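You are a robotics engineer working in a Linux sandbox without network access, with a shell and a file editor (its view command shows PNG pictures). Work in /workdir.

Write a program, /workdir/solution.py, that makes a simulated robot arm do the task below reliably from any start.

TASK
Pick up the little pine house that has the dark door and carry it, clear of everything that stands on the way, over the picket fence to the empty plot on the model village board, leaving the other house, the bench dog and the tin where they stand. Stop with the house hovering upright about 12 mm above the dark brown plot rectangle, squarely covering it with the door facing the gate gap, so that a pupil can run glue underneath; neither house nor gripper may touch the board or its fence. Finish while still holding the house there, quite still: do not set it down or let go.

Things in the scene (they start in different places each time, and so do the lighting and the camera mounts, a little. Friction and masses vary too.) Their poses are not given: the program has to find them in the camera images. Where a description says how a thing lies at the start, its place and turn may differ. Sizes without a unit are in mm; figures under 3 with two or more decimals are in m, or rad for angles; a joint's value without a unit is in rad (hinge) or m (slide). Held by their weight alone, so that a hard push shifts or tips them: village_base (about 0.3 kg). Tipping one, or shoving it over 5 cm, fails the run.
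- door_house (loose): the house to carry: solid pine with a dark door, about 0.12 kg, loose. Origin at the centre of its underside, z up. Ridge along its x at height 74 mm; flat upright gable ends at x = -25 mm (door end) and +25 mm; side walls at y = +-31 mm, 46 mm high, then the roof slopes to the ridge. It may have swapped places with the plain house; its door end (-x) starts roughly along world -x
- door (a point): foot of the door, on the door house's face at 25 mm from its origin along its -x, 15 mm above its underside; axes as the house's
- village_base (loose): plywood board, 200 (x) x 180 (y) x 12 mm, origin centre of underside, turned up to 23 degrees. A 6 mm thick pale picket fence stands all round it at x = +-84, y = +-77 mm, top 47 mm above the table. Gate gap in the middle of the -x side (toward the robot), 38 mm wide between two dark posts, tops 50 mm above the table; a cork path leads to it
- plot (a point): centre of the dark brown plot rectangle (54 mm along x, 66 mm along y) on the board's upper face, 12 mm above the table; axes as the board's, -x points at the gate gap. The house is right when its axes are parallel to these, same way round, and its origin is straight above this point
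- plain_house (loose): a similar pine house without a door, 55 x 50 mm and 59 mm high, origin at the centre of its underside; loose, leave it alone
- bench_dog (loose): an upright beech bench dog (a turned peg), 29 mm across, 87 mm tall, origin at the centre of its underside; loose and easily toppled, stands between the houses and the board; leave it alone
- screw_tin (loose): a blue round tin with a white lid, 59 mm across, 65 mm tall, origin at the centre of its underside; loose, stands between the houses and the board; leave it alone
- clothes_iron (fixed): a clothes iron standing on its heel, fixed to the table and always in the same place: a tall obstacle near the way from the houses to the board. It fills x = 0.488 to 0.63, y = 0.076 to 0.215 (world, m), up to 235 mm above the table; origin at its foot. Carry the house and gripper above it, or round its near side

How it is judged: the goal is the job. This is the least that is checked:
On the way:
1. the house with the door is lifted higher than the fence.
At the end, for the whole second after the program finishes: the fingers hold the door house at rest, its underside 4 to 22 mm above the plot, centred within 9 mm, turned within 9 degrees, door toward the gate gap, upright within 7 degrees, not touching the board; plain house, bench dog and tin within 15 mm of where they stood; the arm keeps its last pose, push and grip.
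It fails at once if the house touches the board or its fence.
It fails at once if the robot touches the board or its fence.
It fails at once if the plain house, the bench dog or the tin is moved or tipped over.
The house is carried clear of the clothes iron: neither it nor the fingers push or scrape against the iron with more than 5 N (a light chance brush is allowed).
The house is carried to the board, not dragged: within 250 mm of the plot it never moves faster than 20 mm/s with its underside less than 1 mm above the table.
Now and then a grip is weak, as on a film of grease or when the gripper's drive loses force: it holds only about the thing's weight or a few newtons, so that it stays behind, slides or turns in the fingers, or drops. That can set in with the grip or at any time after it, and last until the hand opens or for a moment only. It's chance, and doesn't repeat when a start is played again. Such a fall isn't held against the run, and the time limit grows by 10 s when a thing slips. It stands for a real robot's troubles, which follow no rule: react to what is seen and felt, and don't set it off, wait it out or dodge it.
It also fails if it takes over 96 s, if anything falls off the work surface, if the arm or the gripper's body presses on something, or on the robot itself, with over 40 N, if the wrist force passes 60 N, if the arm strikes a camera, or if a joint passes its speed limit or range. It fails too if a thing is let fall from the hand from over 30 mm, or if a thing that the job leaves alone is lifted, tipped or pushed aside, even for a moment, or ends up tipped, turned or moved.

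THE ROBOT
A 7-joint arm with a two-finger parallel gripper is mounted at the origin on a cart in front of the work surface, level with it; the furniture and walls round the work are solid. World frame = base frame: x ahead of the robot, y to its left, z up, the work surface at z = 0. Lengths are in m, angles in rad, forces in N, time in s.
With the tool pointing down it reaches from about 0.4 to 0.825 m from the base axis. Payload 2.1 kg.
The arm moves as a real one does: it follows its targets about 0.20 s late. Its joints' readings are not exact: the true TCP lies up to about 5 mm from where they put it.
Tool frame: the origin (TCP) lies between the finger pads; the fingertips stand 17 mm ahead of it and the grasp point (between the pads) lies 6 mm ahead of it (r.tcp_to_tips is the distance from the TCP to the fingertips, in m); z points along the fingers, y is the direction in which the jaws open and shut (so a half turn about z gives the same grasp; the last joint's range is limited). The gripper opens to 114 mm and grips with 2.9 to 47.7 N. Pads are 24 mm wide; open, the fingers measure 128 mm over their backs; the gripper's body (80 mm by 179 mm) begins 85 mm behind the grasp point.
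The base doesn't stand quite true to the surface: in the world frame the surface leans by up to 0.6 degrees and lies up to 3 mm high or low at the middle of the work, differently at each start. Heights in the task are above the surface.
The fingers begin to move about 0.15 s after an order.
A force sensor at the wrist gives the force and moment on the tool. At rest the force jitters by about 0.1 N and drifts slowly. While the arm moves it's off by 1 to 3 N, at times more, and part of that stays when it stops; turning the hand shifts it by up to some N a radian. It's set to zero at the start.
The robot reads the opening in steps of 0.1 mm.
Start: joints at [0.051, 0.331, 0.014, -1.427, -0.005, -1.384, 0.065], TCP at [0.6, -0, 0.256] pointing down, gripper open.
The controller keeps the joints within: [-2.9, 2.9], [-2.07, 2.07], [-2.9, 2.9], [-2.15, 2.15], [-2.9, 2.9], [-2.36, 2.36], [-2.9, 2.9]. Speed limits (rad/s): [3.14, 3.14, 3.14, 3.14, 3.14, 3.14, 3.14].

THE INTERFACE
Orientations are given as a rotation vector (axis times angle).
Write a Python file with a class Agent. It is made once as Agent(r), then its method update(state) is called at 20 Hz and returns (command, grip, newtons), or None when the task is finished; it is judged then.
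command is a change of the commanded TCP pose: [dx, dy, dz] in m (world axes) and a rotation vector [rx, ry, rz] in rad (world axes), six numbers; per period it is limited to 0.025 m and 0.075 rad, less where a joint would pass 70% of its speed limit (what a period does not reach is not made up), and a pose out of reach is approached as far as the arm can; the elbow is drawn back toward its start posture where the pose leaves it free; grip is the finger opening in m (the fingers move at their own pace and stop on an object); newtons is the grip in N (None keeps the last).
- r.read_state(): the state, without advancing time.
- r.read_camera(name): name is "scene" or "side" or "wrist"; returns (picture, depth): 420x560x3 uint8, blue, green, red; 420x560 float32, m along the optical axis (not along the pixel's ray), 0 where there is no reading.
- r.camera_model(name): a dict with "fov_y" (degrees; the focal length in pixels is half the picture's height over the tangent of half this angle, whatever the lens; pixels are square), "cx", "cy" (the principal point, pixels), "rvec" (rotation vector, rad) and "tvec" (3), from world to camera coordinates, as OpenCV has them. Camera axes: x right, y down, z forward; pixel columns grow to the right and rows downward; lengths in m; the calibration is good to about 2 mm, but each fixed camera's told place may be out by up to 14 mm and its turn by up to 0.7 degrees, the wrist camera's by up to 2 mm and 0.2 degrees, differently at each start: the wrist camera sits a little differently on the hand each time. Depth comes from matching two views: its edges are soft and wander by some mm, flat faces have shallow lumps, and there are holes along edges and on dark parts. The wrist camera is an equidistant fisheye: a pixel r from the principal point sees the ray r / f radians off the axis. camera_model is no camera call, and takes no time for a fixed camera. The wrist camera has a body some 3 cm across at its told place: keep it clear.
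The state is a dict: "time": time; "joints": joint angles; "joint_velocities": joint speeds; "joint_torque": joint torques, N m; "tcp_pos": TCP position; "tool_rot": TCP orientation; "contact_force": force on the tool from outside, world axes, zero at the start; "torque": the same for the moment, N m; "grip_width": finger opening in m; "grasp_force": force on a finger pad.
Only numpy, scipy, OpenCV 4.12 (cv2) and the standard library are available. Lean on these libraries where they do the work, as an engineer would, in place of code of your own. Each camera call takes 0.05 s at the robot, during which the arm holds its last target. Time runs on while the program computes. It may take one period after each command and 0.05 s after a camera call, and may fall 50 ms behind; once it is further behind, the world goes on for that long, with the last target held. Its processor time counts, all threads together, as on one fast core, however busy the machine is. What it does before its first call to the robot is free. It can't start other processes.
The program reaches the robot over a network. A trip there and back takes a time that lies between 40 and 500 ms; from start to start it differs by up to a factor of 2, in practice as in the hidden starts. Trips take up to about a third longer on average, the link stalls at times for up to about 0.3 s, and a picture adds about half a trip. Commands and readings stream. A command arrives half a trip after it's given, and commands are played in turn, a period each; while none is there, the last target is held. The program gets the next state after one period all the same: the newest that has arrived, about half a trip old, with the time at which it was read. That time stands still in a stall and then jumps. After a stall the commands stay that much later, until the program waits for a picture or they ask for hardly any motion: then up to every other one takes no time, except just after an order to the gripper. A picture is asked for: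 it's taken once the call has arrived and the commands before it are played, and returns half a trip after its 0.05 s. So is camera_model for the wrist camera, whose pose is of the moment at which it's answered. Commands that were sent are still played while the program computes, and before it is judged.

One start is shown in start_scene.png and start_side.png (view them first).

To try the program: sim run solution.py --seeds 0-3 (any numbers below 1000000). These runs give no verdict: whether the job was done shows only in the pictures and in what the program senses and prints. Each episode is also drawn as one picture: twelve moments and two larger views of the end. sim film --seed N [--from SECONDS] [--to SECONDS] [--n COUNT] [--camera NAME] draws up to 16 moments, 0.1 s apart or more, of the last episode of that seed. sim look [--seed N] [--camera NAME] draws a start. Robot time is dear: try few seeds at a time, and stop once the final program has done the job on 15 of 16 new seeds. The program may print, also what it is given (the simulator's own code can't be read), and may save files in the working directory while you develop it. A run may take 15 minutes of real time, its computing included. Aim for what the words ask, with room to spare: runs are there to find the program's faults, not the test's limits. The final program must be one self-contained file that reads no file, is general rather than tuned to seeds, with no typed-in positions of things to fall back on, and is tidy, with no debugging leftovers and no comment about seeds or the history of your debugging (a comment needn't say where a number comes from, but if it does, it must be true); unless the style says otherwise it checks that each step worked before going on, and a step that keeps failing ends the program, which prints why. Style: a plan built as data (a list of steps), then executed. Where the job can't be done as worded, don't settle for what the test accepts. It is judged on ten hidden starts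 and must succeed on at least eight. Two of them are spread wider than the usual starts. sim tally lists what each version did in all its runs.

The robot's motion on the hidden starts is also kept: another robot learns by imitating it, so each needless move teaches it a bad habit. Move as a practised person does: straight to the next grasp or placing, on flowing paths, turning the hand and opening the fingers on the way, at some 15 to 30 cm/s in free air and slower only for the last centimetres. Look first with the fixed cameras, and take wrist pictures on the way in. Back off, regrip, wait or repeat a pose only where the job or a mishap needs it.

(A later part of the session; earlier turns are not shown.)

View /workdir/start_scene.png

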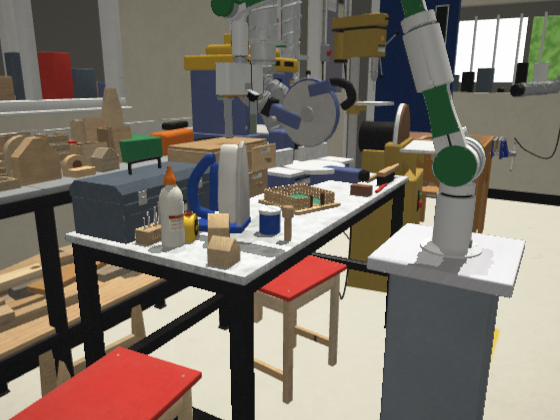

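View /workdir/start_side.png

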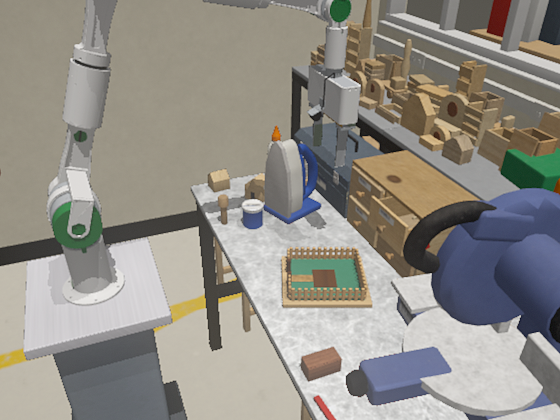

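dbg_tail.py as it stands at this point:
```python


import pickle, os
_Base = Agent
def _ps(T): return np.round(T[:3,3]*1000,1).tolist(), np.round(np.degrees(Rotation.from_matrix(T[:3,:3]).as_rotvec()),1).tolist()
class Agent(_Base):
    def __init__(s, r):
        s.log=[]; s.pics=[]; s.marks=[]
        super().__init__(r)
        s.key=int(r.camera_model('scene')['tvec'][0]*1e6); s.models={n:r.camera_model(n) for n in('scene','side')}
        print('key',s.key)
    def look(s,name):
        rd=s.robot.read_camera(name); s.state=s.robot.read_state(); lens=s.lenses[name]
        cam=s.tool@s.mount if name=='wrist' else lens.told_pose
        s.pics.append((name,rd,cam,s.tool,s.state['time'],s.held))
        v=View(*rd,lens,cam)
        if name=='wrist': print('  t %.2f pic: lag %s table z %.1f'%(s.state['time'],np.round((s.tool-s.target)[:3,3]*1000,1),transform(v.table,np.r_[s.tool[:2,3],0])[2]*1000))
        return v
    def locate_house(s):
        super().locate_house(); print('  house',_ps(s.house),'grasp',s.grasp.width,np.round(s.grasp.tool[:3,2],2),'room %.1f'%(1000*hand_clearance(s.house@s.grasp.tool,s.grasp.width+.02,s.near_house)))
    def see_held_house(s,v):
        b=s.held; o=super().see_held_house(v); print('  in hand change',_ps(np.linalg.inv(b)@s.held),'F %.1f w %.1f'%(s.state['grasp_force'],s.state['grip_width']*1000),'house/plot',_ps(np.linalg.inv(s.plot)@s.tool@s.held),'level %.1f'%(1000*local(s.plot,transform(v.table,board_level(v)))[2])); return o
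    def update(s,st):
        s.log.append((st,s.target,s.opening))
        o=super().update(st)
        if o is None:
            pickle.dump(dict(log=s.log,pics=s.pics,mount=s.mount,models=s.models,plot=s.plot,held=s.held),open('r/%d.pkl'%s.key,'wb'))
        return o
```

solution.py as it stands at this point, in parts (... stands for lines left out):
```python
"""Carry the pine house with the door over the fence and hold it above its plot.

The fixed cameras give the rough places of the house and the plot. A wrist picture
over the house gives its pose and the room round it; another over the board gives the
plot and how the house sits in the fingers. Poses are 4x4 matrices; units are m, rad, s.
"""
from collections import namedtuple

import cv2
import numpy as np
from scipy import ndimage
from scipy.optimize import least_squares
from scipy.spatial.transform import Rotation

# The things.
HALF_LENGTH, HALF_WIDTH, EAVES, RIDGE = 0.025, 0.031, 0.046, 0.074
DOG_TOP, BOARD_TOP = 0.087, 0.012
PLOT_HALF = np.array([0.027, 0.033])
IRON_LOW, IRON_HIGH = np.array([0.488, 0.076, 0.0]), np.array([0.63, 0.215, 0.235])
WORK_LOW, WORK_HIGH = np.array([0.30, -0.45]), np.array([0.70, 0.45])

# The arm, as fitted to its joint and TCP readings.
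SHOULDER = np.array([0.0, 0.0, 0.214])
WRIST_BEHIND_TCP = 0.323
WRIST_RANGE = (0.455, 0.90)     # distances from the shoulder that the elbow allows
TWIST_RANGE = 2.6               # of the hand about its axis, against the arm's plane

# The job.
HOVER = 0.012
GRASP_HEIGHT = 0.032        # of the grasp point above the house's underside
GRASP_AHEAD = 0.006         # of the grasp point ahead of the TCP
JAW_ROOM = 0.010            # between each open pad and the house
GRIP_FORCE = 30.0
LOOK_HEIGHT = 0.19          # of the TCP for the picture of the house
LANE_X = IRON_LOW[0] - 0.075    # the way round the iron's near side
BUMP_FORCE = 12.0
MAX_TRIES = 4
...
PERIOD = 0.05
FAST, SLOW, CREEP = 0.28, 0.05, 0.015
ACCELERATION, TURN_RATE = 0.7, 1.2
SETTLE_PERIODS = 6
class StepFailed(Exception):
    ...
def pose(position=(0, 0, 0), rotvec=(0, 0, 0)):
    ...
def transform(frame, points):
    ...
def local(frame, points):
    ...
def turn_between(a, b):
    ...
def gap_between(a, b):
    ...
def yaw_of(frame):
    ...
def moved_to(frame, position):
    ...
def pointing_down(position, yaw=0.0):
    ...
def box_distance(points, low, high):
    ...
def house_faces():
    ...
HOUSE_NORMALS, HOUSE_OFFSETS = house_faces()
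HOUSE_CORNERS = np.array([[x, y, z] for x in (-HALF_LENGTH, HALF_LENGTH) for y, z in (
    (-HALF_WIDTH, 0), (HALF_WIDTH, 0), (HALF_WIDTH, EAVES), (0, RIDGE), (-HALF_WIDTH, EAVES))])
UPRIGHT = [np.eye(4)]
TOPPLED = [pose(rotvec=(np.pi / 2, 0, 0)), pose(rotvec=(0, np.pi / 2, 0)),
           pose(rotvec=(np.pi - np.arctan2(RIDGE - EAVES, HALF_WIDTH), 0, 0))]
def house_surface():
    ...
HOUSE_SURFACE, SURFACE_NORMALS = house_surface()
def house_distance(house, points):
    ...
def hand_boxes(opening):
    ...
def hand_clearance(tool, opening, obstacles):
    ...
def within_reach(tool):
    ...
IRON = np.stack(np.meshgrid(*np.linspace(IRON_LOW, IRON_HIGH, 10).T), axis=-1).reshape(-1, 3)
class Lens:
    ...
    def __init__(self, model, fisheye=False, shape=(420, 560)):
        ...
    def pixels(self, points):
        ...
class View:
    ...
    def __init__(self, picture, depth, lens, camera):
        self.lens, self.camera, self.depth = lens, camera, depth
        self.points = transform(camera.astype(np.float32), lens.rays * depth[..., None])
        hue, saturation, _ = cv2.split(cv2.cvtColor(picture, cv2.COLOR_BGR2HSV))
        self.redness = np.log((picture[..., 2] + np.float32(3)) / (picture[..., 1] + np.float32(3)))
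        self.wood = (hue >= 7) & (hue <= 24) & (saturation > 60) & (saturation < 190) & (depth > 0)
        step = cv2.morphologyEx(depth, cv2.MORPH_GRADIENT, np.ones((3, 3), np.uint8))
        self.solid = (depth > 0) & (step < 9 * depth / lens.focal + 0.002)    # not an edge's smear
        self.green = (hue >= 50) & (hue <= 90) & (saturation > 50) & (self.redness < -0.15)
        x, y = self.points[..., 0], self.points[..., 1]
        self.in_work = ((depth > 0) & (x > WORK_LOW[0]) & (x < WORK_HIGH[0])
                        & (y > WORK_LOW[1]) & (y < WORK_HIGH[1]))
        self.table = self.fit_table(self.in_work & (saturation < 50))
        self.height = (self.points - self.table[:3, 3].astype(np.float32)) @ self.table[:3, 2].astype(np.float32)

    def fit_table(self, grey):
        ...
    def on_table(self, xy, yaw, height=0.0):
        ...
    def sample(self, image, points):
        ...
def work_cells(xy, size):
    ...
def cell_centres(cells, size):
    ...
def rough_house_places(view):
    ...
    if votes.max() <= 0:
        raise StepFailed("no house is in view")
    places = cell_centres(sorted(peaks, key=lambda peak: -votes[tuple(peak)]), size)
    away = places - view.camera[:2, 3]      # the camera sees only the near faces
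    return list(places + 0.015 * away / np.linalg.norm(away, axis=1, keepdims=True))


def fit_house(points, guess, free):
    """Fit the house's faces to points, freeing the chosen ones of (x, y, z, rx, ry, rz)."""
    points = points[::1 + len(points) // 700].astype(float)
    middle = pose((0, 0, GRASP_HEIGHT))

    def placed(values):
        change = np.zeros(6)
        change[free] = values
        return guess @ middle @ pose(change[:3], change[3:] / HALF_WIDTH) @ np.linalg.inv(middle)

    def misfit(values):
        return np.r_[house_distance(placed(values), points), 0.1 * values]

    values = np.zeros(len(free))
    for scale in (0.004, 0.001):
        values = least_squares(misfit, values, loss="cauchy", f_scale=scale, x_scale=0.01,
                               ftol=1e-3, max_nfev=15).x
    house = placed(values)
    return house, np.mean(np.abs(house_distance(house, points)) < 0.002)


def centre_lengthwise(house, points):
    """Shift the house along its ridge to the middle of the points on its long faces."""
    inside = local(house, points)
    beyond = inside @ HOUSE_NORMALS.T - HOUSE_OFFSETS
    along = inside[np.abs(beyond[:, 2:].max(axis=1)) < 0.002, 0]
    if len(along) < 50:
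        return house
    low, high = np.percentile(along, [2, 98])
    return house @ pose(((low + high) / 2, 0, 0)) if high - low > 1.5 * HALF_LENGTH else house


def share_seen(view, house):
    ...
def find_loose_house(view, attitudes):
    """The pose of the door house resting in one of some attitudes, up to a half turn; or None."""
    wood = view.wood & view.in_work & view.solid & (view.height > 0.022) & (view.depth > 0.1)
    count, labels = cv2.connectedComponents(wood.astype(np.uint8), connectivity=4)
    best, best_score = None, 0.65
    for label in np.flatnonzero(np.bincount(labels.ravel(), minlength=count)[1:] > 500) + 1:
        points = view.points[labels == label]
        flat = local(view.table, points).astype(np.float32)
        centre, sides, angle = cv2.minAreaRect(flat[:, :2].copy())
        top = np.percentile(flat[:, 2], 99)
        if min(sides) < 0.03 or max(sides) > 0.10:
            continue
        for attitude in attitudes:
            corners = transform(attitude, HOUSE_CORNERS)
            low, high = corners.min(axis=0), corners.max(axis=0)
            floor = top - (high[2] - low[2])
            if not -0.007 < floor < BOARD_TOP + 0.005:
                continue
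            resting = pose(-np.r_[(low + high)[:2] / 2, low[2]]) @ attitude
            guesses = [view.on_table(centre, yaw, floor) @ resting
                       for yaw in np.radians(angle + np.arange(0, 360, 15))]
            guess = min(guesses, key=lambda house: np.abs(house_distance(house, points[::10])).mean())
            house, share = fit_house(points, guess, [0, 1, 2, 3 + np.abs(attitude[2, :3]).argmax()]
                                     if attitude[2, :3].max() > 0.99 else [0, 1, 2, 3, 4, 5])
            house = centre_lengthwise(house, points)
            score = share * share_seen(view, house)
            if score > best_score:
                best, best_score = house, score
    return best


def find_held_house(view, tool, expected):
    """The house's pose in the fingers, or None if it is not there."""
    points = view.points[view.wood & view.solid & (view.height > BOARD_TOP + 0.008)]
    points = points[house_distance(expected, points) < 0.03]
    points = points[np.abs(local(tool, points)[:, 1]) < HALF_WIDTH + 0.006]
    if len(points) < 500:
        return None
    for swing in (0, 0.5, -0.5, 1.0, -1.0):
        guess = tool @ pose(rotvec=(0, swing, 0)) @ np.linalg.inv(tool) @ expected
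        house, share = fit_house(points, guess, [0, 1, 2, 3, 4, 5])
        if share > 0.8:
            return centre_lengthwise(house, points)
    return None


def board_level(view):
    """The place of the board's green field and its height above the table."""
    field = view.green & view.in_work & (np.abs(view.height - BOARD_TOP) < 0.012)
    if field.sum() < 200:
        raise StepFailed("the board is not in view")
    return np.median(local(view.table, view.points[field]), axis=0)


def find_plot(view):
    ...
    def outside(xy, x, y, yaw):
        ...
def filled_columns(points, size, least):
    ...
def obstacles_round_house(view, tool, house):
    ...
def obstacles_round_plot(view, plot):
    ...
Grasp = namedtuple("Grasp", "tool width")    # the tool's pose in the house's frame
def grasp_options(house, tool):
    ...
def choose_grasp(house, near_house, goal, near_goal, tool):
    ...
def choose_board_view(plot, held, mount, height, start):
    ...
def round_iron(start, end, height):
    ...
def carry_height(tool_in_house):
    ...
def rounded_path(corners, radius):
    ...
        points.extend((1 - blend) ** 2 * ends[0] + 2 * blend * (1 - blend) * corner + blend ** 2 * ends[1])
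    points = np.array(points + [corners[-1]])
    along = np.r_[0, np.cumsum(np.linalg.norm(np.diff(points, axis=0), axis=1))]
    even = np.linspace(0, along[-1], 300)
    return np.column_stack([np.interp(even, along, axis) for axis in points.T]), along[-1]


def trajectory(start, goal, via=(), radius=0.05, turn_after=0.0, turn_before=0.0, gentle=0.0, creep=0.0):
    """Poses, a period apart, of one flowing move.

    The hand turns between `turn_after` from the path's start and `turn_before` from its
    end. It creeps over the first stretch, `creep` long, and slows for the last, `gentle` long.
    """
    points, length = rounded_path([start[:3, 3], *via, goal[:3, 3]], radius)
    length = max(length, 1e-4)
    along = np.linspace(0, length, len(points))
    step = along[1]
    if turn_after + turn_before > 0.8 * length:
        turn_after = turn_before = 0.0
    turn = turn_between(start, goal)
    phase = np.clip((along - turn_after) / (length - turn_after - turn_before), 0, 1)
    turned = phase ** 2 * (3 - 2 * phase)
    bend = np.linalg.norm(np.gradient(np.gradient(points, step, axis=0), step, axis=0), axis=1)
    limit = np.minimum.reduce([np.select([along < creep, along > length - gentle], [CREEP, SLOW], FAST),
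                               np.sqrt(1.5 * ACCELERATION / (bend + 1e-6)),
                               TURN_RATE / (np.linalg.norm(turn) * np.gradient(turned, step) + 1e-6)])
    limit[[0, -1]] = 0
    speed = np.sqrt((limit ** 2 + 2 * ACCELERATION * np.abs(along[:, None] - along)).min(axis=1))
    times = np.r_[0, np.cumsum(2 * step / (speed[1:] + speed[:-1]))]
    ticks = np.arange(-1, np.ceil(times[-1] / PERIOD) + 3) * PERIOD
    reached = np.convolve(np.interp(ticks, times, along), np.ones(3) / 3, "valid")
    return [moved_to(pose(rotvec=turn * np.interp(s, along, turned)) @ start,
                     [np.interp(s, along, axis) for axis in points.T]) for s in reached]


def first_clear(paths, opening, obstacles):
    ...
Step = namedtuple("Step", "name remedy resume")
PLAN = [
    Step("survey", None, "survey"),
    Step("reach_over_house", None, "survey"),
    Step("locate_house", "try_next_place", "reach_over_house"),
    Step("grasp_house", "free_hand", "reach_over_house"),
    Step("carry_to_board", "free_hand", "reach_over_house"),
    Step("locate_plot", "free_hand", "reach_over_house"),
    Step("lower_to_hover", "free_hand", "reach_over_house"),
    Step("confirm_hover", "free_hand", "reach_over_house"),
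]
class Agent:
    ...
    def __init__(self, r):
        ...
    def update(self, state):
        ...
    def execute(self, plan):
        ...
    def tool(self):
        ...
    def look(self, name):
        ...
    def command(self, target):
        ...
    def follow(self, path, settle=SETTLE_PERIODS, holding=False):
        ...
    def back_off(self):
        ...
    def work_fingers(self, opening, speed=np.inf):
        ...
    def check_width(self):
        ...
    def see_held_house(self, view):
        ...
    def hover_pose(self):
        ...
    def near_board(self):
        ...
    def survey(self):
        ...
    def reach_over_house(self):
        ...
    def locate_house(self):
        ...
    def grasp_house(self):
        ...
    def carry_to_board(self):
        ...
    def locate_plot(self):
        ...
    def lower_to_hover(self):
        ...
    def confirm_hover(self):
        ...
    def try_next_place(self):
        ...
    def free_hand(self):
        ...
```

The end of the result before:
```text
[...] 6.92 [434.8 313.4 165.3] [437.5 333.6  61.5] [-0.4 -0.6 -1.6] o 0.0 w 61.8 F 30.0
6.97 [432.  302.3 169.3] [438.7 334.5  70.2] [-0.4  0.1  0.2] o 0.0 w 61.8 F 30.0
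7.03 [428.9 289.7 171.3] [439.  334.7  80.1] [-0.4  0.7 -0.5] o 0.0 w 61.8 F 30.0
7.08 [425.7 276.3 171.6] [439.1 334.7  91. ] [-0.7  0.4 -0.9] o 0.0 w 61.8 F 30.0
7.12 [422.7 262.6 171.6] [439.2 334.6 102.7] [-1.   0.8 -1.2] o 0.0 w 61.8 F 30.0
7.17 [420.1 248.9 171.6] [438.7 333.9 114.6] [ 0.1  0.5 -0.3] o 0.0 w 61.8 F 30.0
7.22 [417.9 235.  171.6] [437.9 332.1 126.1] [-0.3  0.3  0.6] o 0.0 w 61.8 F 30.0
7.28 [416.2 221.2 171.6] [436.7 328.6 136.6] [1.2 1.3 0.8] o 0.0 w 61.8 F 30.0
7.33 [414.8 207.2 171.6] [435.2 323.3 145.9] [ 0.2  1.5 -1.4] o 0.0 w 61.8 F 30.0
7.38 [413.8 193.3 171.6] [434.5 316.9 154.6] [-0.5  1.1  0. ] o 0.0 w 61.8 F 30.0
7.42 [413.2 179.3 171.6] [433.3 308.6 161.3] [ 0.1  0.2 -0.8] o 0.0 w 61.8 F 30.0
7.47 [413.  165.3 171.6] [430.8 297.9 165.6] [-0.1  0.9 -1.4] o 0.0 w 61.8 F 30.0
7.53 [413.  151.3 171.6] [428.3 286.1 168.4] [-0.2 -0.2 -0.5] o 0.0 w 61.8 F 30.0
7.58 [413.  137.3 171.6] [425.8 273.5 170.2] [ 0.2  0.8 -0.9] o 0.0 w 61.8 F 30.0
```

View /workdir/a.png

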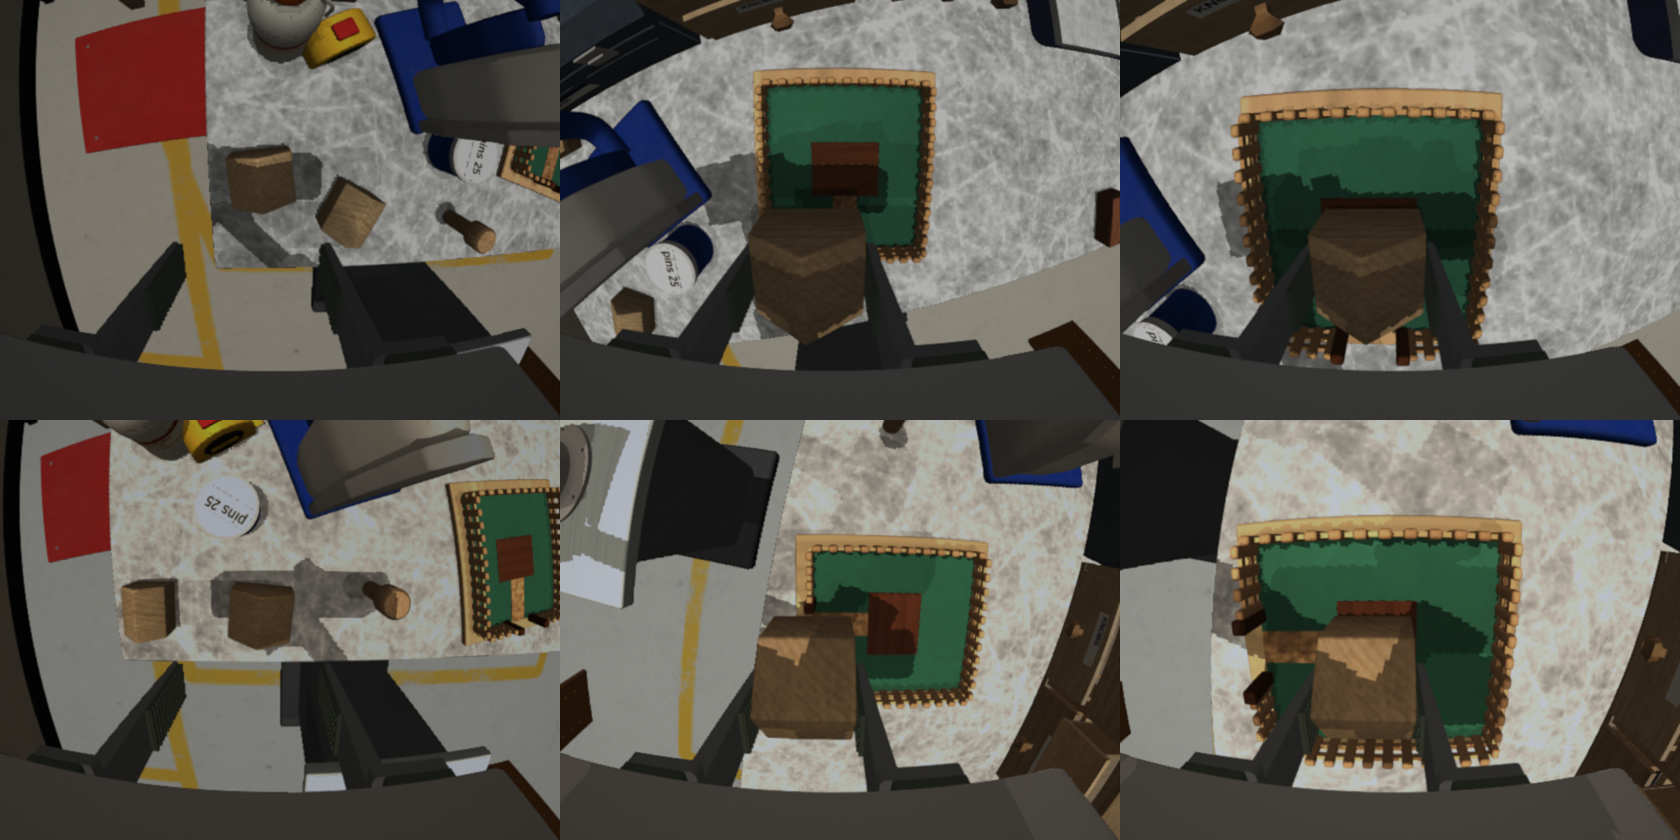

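```bash
cd /workdir; cat > ed.py <<'E'
s=open('solution.py').read()
def between(a,b,new):
    global s
    i=s.index(a); j=s.index(b,i) if b else len(s)
    s=s[:i]+new+s[j:]
def rep(a,b):
    global s
    assert s.count(a)==1,a
    s=s.replace(a,b)
def save(): open('solution.py','w').write(s)
E
cat > edit2.py <<'E'
from ed import *
rep('''# The arm, as fitted to its joint and TCP readings.
''','''# The arm; its lengths are fitted to its joint and TCP readings.
START_TCP = (0.6, 0.0, 0.256)
''')
rep("PLOT_HALF =","DOOR_HEIGHT = 0.015\nPLOT_HALF =")
rep('''        self.lens, self.camera, self.depth = lens, camera, depth
''','''        self.lens, self.camera, self.depth, self.red = lens, camera, depth, picture[..., 2]
''')
rep('''(picture[..., 2] + np.float32(3))''','''(self.red + np.float32(3))''')
rep('''            house, share = fit_house(points, guess, [0, 1, 2, 3 + np.abs(attitude[2, :3]).argmax()]
                                     if attitude[2, :3].max() > 0.99 else [0, 1, 2, 3, 4, 5])
''','''            house, share = fit_house(points, guess, level=True)
''')
between('def fit_house','def centre_lengthwise','''def fit_house(points, guess, level=False):
    """Fit the house's faces to points; return its pose and the share of points on them.

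    With `level`, the house may turn only about the vertical.
    """
    points = points[::1 + len(points) // 700].astype(float)
    middle = transform(guess, np.array([0, 0, GRASP_HEIGHT]))
    free = [0, 1, 2, 5] if level else [0, 1, 2, 3, 4, 5]

    def placed(values):
        change = np.zeros(6)
        change[free] = values
        return pose(middle + change[:3], change[3:] / HALF_WIDTH) @ pose(-middle) @ guess

    def misfit(values):
        return np.r_[house_distance(placed(values), points), 0.1 * values]

    values = np.zeros(len(free))
    for scale in (0.004, 0.001):
        values = least_squares(misfit, values, loss="cauchy", f_scale=scale, x_scale=0.01,
                               ftol=1e-3, max_nfev=15).x
    house = placed(values)
    return house, np.mean(np.abs(house_distance(house, points)) < 0.002)


''')
rep("fit_house(points, guess, [0, 1, 2, 3, 4, 5])\n        if share","fit_house(points, guess)\n        if share")
rep('''def board_level(view):''','''def door_end(view, house):
    """Which end of the house has the door, -1 or +1 along its x; 0 if the picture cannot tell."""
    for end in (-1, 1):
        gable = transform(house, np.array([[[end * HALF_LENGTH, y, DOOR_HEIGHT + z] for z in (-0.005, 0, 0.005)]
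                                           for y in (-0.02, 0, 0.02)]))
        ray = view.camera[:3, 3] - gable[1, 1]
        hidden = local(view.camera, gable)[..., 2] - view.sample(view.depth, gable) > 0.03
        if end * house[:3, 0] @ ray < 0.17 * np.linalg.norm(ray) or hidden[::2].mean() > 0.3:
            continue
        left, middle, right = np.median(view.sample(view.red, gable), axis=1)
        if middle < 0.5 * min(left, right):
            return end
        if middle > 0.75 * min(left, right):
            return -end
    return 0


def board_level(view):''')
rep("gentle=0.0, creep=0.0):","gentle=0.0, creep=0.0,\n               acceleration=ACCELERATION):")
rep("1.5 * ACCELERATION","1.5 * acceleration");rep("2 * ACCELERATION","2 * acceleration")
between('PLAN = [',None,'''PLAN = [
    Step("find_board", None, "find_board"),
    Step("find_houses", None, "find_houses"),
    Step("reach_over_house", None, "find_houses"),
    Step("locate_house", "try_next_place", "reach_over_house"),
    Step("grasp_house", "open_hand", "reach_over_house"),
    Step("carry_to_board", "free_hand", "reach_over_house"),
    Step("locate_plot", "free_hand", "reach_over_house"),
    Step("lower_to_hover", "free_hand", "reach_over_house"),
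    Step("confirm_hover", "free_hand", "reach_over_house"),
]


class Agent:
    """Runs PLAN. A step yields commands, and raises StepFailed if it did not work."""

    def __init__(self, r):
        self.robot = r
        self.lenses = {name: Lens(r.camera_model(name), fisheye=name == "wrist")
                       for name in ("scene", "side", "wrist")}
        self.state = r.read_state()
        self.mount = np.linalg.inv(self.tool) @ self.lenses["wrist"].told_pose
        self.target = pointing_down(START_TCP)      # the commanded tool pose
        self.opening = self.state["grip_width"]
        self.places = []                            # where to look for the house
        self.plot = self.near_plot = None
        self.house = self.near_house = None         # the house where it last rested
        self.home = self.near_home = None           # the house where it first stood
        self.grasp = None
        self.held = None                            # the house's pose in the tool frame
        self.ridge_way = np.array([1.0, 0.0, 0.0])  # roughly the house's x axis
        self.fallen = False                         # it may lie any way up and round
        self.door_sought = False
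        self.slipped = False                        # it has shifted in the present grip
        self.commands = self.execute(PLAN)

    def update(self, state):
        self.state = state
        return next(self.commands, None)

    def execute(self, plan):
        names = [step.name for step in plan]
        faults = Counter()
        index, remedy = 0, None
        while index < len(plan):
            name = remedy or plan[index].name
            try:
                yield from getattr(self, name)() or ()
            except StepFailed as fault:
                faults[name] += 1
                print(f"{self.state['time']:.1f} s, {name}: {fault}")
                if faults[name] >= MAX_TRIES:
                    print(f"Giving up: {name} keeps failing.")
                    return
                if not remedy:
                    index, remedy = names.index(plan[index].resume), plan[index].remedy
            else:
                index, remedy = index + (remedy is None), None
        print("The house hovers over its plot.")

    # -- senses and motion

    @property
    def tool(self):
        return pose(self.state["tcp_pos"], self.state["tool_rot"])

    def look(self, name):
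        picture, depth = self.robot.read_camera(name)
        self.state = self.robot.read_state()
        lens = self.lenses[name]
        if name != "wrist":
            return View(picture, depth, lens, lens.told_pose)
        distance, angle = gap_between(self.tool, self.target)
        if distance > 0.004 or angle > 0.03:        # some commanded motion was not made
            self.target = self.tool
        return View(picture, depth, lens, self.tool @ self.mount)

    def command(self, target):
        change = np.r_[target[:3, 3] - self.target[:3, 3], turn_between(self.target, target)]
        self.target = target
        return change, self.opening, GRIP_FORCE

    def follow(self, path, settle=SETTLE_PERIODS, holding=False):
        """Play a path, watching for bumps and for the loss of the house."""
        force = np.array(self.state["contact_force"])
        for target in path + path[-1:] * settle:
            if np.linalg.norm(self.state["contact_force"] - force) > BUMP_FORCE:
                yield from map(self.command, trajectory(self.target, pose((0, 0, 0.005)) @ self.tool))
                raise StepFailed("the hand has bumped into something")
            if holding:
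                self.check_width()
            yield self.command(target)

    def work_fingers(self, opening, speed=np.inf):
        """Move the fingers and wait until they rest at the opening or on the house."""
        widths, self.opening = [], min(self.opening, self.state["grip_width"])
        for _ in range(80):
            self.opening += np.clip(opening - self.opening, -speed * PERIOD, speed * PERIOD)
            yield self.command(self.target)
            widths.append(self.state["grip_width"])
            steady = len(widths) > 2 and np.ptp(widths[-3:]) < 0.0004
            pressing = opening < widths[-1] and self.state["grasp_force"] > 0.3
            if abs(widths[-1] - opening) < 0.002 or (steady and pressing):
                break
        self.opening = opening

    def check_width(self):
        if abs(self.state["grip_width"] - self.grasp.width) > 0.005:
            raise StepFailed("the house is not squarely between the fingers")

    def see_held_house(self, view):
        """Update the house's pose in the hand; return how far any of its corners has moved."""
        house = find_held_house(view, self.tool, self.tool @ self.held)
        if house is None:
            raise StepFailed("the house does not show between the fingers")
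        before, self.held = self.held, np.linalg.inv(self.tool) @ house
        return np.linalg.norm(transform(self.held, HOUSE_CORNERS) - transform(before, HOUSE_CORNERS), axis=1).max()

    def hover_pose(self):
        return self.plot @ pose((0, 0, HOVER))

    def hover_tool(self):
        """The tool pose that puts the house, as it is held, over the plot."""
        tool = self.hover_pose() @ np.linalg.inv(self.held)
        askew = gap_between(np.linalg.inv(self.held), self.grasp.tool)[1]
        if askew > 0.1 and (askew > 0.5 or not within_reach(tool)
                            or hand_clearance(tool, self.grasp.width, self.near_plot) < 0):
            raise StepFailed("the house has turned too far in the fingers")
        return tool

    def near_board(self):
        """Whether the house rests where it may be slid along only very slowly."""
        return np.linalg.norm(self.house[:2, 3] - self.plot[:2, 3]) < 0.27

    # -- the steps

    def find_board(self):
        view = self.look("side")
        self.plot = find_plot(view)
        self.near_plot = obstacles_round_plot(view, self.plot)

    def find_houses(self):
        self.places = rough_house_places(self.look("scene"))

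    def reach_over_house(self):
        if not self.places:
            raise StepFailed("there is nowhere left to look for the house")
        x, y = self.places[0]
        start = self.target[:3, 3]
        goal = pointing_down((min(x - 0.01, LANE_X + 0.01), y, LOOK_HEIGHT))
        while goal[0, 3] < LANE_X and not within_reach(goal):
            goal[0, 3] += 0.01
        if start[2] > IRON_HIGH[2] and start[0] > IRON_LOW[0]:
            via, radius = [np.array([LANE_X + 0.04, IRON_LOW[1], IRON_HIGH[2] + 0.06])], 0.2
        else:
            top = np.r_[start[:2], max(start[2], LOOK_HEIGHT)]
            via, radius = [top] + round_iron(top, goal[:3, 3], LOOK_HEIGHT), 0.03
        self.opening = 2 * (HALF_WIDTH + JAW_ROOM)
        path = trajectory(self.target, goal, via, radius, turn_after=max(0, LOOK_HEIGHT - start[2]))
        yield from self.follow(path)

    def locate_house(self):
        view = self.look("wrist")
        house = find_loose_house(view, UPRIGHT + TOPPLED if self.fallen else UPRIGHT)
        if house is None:
            raise StepFailed("the door house is not in view")
        self.house = self.right_way_round(view, house)
        self.near_house = obstacles_round_house(view, self.tool, self.house)
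        if self.home is None:
            self.home, self.near_home = self.house, self.near_house
        self.grasp = choose_grasp(self.house, self.near_house, self.hover_pose(), self.near_plot, self.tool)
        if self.grasp is None:
            raise StepFailed("no grasp has both room and reach")
        self.places = [self.house[:2, 3]]

    def right_way_round(self, view, house):
        """Settle which end is the door's: as it lay before or, after a fall, as it shows."""
        half_turn = pose(rotvec=(0, 0, np.pi))
        if house[:3, 0] @ self.ridge_way < 0:
            house = house @ half_turn
        if self.fallen and np.any(np.array(gap_between(house, self.house)) > (0.02, 0.4)):
            end = door_end(view, house)
            if end == 0 and not self.door_sought:
                self.door_sought = True
                aside = np.copysign(0.11, self.tool[1, 3] - house[1, 3])
                self.places.insert(1, house[:2, 3] + [0, aside])
                raise StepFailed("neither gable of the fallen house shows")
            if end > 0:
                house = house @ half_turn
        self.ridge_way = house[:3, 0]
        return house

    def grasp_house(self):
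        goal = self.house @ self.grasp.tool
        self.opening = self.grasp.width + 2 * JAW_ROOM
        paths = (trajectory(self.target, goal, [goal[:3, 3] + [0, 0, rise]], 0.04,
                            turn_before=rise - 0.04, gentle=0.012) for rise in (0.10, 0.13, 0.16))
        yield from self.follow(first_clear(paths, self.opening, self.near_house), settle=1)
        yield from self.work_fingers(0.0, 2 * CREEP if self.near_board() else np.inf)
        self.check_width()
        if self.state["grasp_force"] < 0.3 * GRIP_FORCE:
            raise StepFailed("the grip is weak")
        self.held, self.slipped = np.linalg.inv(self.tool) @ self.house, False

    def carry_to_board(self):
        height = carry_height(np.linalg.inv(self.held))
        top = np.r_[self.target[:2, 3], height]
        corners = [top] + round_iron(top, self.plot[:3, 3], height)
        goal = choose_board_view(self.plot, self.held, self.mount, height, corners[-1])
        corners = [top] + round_iron(top, goal[:3, 3], height)
        paths = (trajectory(self.target, goal, corners, radius, turn_after=height - self.target[2, 3],
                            creep=0.003 if self.near_board() else 0.0) for radius in (0.06, 0.035, 0.015))
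        yield from self.follow(first_clear(paths, self.grasp.width, self.near_house), holding=True)

    def locate_plot(self):
        view = self.look("wrist")
        self.check_width()
        self.slipped = self.see_held_house(view) > 0.007
        self.plot = find_plot(view)

    def lower_to_hover(self):
        goal = self.hover_tool()
        path = trajectory(self.target, goal, [goal[:3, 3] + [0, 0, 0.08]], turn_before=0.04, gentle=0.012,
                          acceleration=ACCELERATION / 4 if self.slipped else ACCELERATION)
        yield from self.follow(path, holding=True)

    def confirm_hover(self):
        """See that the house is in place and no longer shifting in the fingers; mend it if not."""
        shifts = 0
        for _ in range(MAX_TRIES):
            view = self.look("wrist")
            self.check_width()
            shifted = self.see_held_house(view) > 0.002
            distance, angle = gap_between(self.tool @ self.held, self.hover_pose())
            in_place = distance < 0.004 and angle < 0.05
            shifts += shifted
            if shifts > 1:
                raise StepFailed("the house keeps sliding in the fingers")
            if in_place and not shifted:
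                return
            if not in_place:
                path = trajectory(self.target, self.hover_tool(), acceleration=ACCELERATION / 4)
                yield from self.follow(path, holding=True)
        raise StepFailed("the house will not come to its place")

    # -- the remedies

    def try_next_place(self):
        self.places = self.places[1:]

    def open_hand(self):
        yield from self.work_fingers(self.grasp.width + 2 * JAW_ROOM)

    def free_hand(self):
        """Get ready to grasp anew: note where the house was lost, or else set it down."""
        where = self.tool
        if self.state["grip_width"] < self.grasp.width - 0.005:
            yield from self.work_fingers(0.0)
        self.fallen = True
        if self.state["grip_width"] > 0.01:
            yield from self.set_down()
        else:
            self.places = [where[:2, 3], self.house[:2, 3]]
            self.ridge_way, self.door_sought = (where @ self.held)[:3, 0], False

    def set_down(self):
        """Carry the house back to where it stood, lower it to the table and open the hand."""
        self.grasp = self.grasp._replace(width=self.state["grip_width"])
        goal = self.home @ np.linalg.inv(self.held)
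        if not within_reach(goal) or hand_clearance(goal, self.grasp.width + 2 * JAW_ROOM, self.near_home) < 0.003:
            goal = self.home @ self.grasp.tool
        height = max(carry_height(np.linalg.inv(self.held)), carry_height(self.grasp.tool))
        top, above = np.r_[self.target[:2, 3], height], np.r_[goal[:2, 3], height]
        path = trajectory(self.target, moved_to(goal, above), [top] + round_iron(top, above, height), 0.03,
                          turn_after=max(0, height - self.target[2, 3]), acceleration=ACCELERATION / 2)
        yield from self.follow(path, holding=True)
        house = find_held_house(self.look("wrist"), self.tool, self.tool @ self.held)
        if house is not None:
            self.held = np.linalg.inv(self.tool) @ house
        goal[2, 3] += 0.002 - local(self.home, transform(goal @ self.held, HOUSE_CORNERS))[:, 2].min()
        yield from self.follow(trajectory(self.target, goal, gentle=0.02, acceleration=ACCELERATION / 2), holding=True)
        yield from self.open_hand()
        self.house, self.ridge_way, self.places = self.home, self.home[:3, 0], [self.home[:2, 3]]
''')
rep("from collections import namedtuple","from collections import Counter, namedtuple")
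save()
E
python3 edit2.py
python3 - <<'E'
s=open('/workdir/dbg_tail.py').read()
i=s.index('    def look');j=s.index("        if name=='wrist': print")
s=s[:i]+'''    def look(s,name):
        rob=s.robot; got=[]
        class P:
            read_state=staticmethod(rob.read_state)
            def read_camera(_,n): got.append(rob.read_camera(n)); return got[0]
        s.robot=P(); tg=s.target
        try: v=super().look(name)
        finally: s.robot=rob
        s.pics.append((name,got[0],v.camera,s.tool,s.state['time'],s.held))
'''+s[j:].replace('s.tool-s.target','s.tool-tg').replace("print('  in hand change',","print('  in hand change %.1f'%(o*1000),")
open('/workdir/dbg_tail.py','w').write(s)
E
cat solution.py dbg_tail.py > dbg.py; sim run dbg.py --seeds 9-16
```

```text
seed 9: ran (13.49 s, 0.17 s of it while the program computed)
  peaks (forces smoothed over 0.04 s; joint_speed as a share of its limit): {'wrist_N': 4.33, 'joint_speed': 0.54}
  printed:
    key 387693
      t 3.85 pic: lag [-1.  -1.2 -1.5] table z 3.7
      house ([483.6, 248.7, 4.2], [-0.3, -0.0, 41.4]) grasp 0.05 [-0.   -0.39 -0.92] room 10.7
      t 9.82 pic: lag [-0.3  0.3 -0.8] table z 4.5
      in hand change 3.9 ([-0.4, 3.8, -0.3], [0.0, -0.4, -0.0]) F 29.9 w 49.9 house/plot ([73.4, 18.8, 130.6], [0.0, -0.4, 0.0]) level 5.1
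      t 12.04 pic: lag [ 0.1  0.  -0.3] table z 4.0
      in hand change 0.4 ([0.3, -0.0, 0.1], [-0.1, -0.3, 0.0]) F 29.9 w 49.9 house/plot ([0.4, -0.1, 11.8], [-0.1, -0.3, 0.0]) level -0.7
    The house hovers over its plot.
seed 10: ran (14.67 s, 0.05 s of it while the program computed)
  peaks (forces smoothed over 0.04 s; joint_speed as a share of its limit): {'wrist_N': 5.48, 'joint_speed': 0.34}
  printed:
    key 411543
      t 5.01 pic: lag [-0.6 -1.1 -1.4] table z 5.8
      house ([375.7, 298.9, 6.6], [0.3, -0.0, 22.4]) grasp 0.062 [ 0. -0. -1.] room 47.0
      t 10.67 pic: lag [ 0.1  0.5 -1. ] table z 4.3
      in hand change 1.3 ([0.6, 0.9, 0.5], [-0.2, -0.3, -0.1]) F 30.0 w 61.8 house/plot ([-19.1, 28.2, 112.9], [-0.2, -0.3, -0.0]) level -2.1
      t 13.12 pic: lag [ 0.2  1.  -1. ] table z 3.5
      in hand change 0.2 ([-0.2, 0.1, -0.0], [0.1, 0.0, -0.1]) F 30.0 w 61.8 house/plot ([-0.3, 1.1, 11.0], [0.1, 0.1, 0.0]) level -0.8
    The house hovers over its plot.
seed 11: ran (15.23 s, 0.11 s of it while the program computed)
  peaks (forces smoothed over 0.04 s; joint_speed as a share of its limit): {'wrist_N': 5.68, 'joint_speed': 0.36}
  printed:
    key 410347
      t 4.99 pic: lag [-0.  -1.2 -1. ] table z -0.2
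      house ([395.4, 282.2, 0.8], [-0.1, -0.7, -36.6]) grasp 0.062 [ 0. -0. -1.] room 15.8
      t 11.21 pic: lag [ 0.4  0.1 -1.3] table z 1.2
      in hand change 1.5 ([-1.3, -0.4, -0.2], [-0.1, 0.4, -0.1]) F 30.0 w 61.8 house/plot ([-27.7, 43.3, 107.0], [-0.2, 0.4, -0.1]) level -10.4
      t 13.68 pic: lag [-0.1  0.  -1.3] table z 0.7
      in hand change 0.2 ([-0.0, -0.1, -0.0], [-0.2, -0.0, 0.1]) F 30.0 w 61.8 house/plot ([-0.3, -0.1, 10.7], [-0.2, 0.1, 0.1]) level -1.1
    The house hovers over its plot.
seed 12: ran (13.16 s, 0.12 s of it while the program computed)
  peaks (forces smoothed over 0.04 s; joint_speed as a share of its limit): {'wrist_N': 5.56, 'joint_speed': 0.22}
  printed:
    key 392688
      t 4.12 pic: lag [ 0.2 -2.3 -1.3] table z 6.2
      house ([423.3, 278.4, 6.7], [-0.1, -0.7, -13.3]) grasp 0.062 [ 0. -0. -1.] room 34.5
      t 9.36 pic: lag [-0.2 -0.7 -0.5] table z 8.5
      in hand change 0.7 ([-0.2, 0.3, 0.0], [-0.1, 0.1, -0.3]) F 30.0 w 61.8 house/plot ([-21.6, 45.1, 118.0], [-0.1, 0.2, -0.4]) level 6.5
      t 11.69 pic: lag [ 0.1  0.1 -0.5] table z 8.1
      in hand change 0.3 ([-0.3, -0.0, 0.0], [-0.0, 0.0, -0.0]) F 30.0 w 61.8 house/plot ([-0.2, 0.1, 11.5], [-0.0, 0.0, -0.0]) level -1.2
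    The house hovers over its plot.
seed 13: ran (15.5 s, 0.12 s of it while the program computed)
  peaks (forces smoothed over 0.04 s; joint_speed as a share of its limit): {'wrist_N': 5.46, 'joint_speed': 0.34}
  printed:
    key 389339
      t 5.09 pic: lag [ 0.2 -0.3 -0.4] table z 7.7
      house ([483.8, 330.2, 8.3], [0.2, -0.1, -34.3]) grasp 0.062 [ 0. -0. -1.] room 21.1
      t 11.46 pic: lag [ 0.4  0.2 -1. ] table z 5.9
      in hand change 1.6 ([1.0, -0.4, -0.7], [0.2, 0.2, 0.1]) F 30.0 w 61.8 house/plot ([-19.2, 47.6, 115.8], [0.2, 0.2, 0.1]) level 3.9
      t 13.95 pic: lag [-0.1  0.  -1. ] table z 4.7
      in hand change 0.5 ([0.0, -0.1, -0.0], [-0.2, -0.2, -0.4]) F 30.0 w 61.8 house/plot ([-0.1, -0.1, 11.0], [-0.2, -0.2, -0.4]) level -1.5
    The house hovers over its plot.
seed 14: ran (15.06 s, 0.19 s of it while the program computed)
  peaks (forces smoothed over 0.04 s; joint_speed as a share of its limit): {'wrist_N': 2.86, 'joint_speed': 0.42}
  printed:
    key 434038
      t 4.78 pic: lag [ 1.3 -1.7 -0.4] table z 5.1
      house ([491.1, 341.5, 6.1], [-0.3, -0.7, 29.8]) grasp 0.05 [-0.   -0.2  -0.98] room 10.1
      t 11.13 pic: lag [-0.3  0.2 -0.8] table z 6.3
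      in hand change 4.8 ([0.1, 4.0, -0.9], [-0.4, -0.5, 0.5]) F 29.9 w 49.9 house/plot ([11.9, 73.2, 133.6], [-0.3, -0.4, 0.6]) level 11.4
      t 13.56 pic: lag [ 0.1  0.1 -0.3] table z 5.9
      in hand change 0.4 ([0.2, 0.2, 0.1], [0.2, -0.2, -0.0]) F 29.9 w 49.9 house/plot ([0.4, 0.3, 11.7], [0.2, -0.2, -0.1]) level -1.1
    The house hovers over its plot.
seed 15: ran (12.93 s, 0.05 s of it while the program computed)
  peaks (forces smoothed over 0.04 s; joint_speed as a share of its limit): {'wrist_N': 5.49, 'joint_speed': 0.19}
  printed:
    key 392037
      t 4.02 pic: lag [-0.8 -1.2 -1.5] table z 3.7
      house ([366.0, 291.8, 4.5], [0.5, -0.2, -9.2]) grasp 0.062 [ 0. -0. -1.] room 67.1
      t 9.38 pic: lag [ 0.5  0.6 -1.3] table z 1.6
      in hand change 2.8 ([1.9, 1.6, 1.1], [-0.2, -0.0, -0.0]) F 30.0 w 61.8 house/plot ([-19.1, 27.3, 130.2], [-0.2, 0.1, 0.1]) level 11.5
      t 11.48 pic: lag [-0.1  0.2 -1. ] table z 1.0
      in hand change 0.2 ([-0.1, 0.1, -0.0], [0.1, -0.1, 0.1]) F 30.0 w 61.8 house/plot ([-0.3, 0.2, 11.0], [0.1, -0.0, 0.1]) level -0.5
    The house hovers over its plot.
seed 16: ran (13.05 s, 0.17 s of it while the program computed)
  peaks (forces smoothed over 0.04 s; joint_speed as a share of its limit): {'wrist_N': 5.08, 'joint_speed': 0.24}
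  printed:
    key 397686
      t 4.06 pic: lag [-1.  -1.2 -1.5] table z 6.0
      house ([436.0, 243.7, 7.0], [-0.3, -0.2, -8.4]) grasp 0.062 [ 0. -0. -1.] room 12.3
      t 9.47 pic: lag [-0.1  0.3 -0.7] table z 8.0
      in hand change 1.8 ([1.3, 0.6, 0.8], [0.1, -0.1, -0.2]) F 30.0 w 61.8 house/plot ([-31.5, 26.5, 113.6], [0.1, -0.1, -0.1]) level 0.4
      t 11.58 pic: lag [ 0.   0.  -0.7] table z 7.6
      in hand change 0.4 ([-0.1, -0.1, -0.0], [0.1, -0.0, 0.1]) F 30.0 w 61.8 house/plot ([-0.1, -0.1, 11.2], [0.1, -0.0, 0.1]) level -0.7
    The house hovers over its plot.
seed 9 drawn, picture: /workdir/pics/film_24_9.png
seed 10 drawn, picture: /workdir/pics/film_24_10.png
seed 11 drawn, picture: /workdir/pics/film_24_11.png
seed 12 drawn, picture: /workdir/pics/film_24_12.png
seed 13 drawn, picture: /workdir/pics/film_24_13.png
seed 14 drawn, picture: /workdir/pics/film_24_14.png
seed 15 drawn, picture: /workdir/pics/film_24_15.png
seed 16 drawn, picture: /workdir/pics/film_24_16.png
8 run
```

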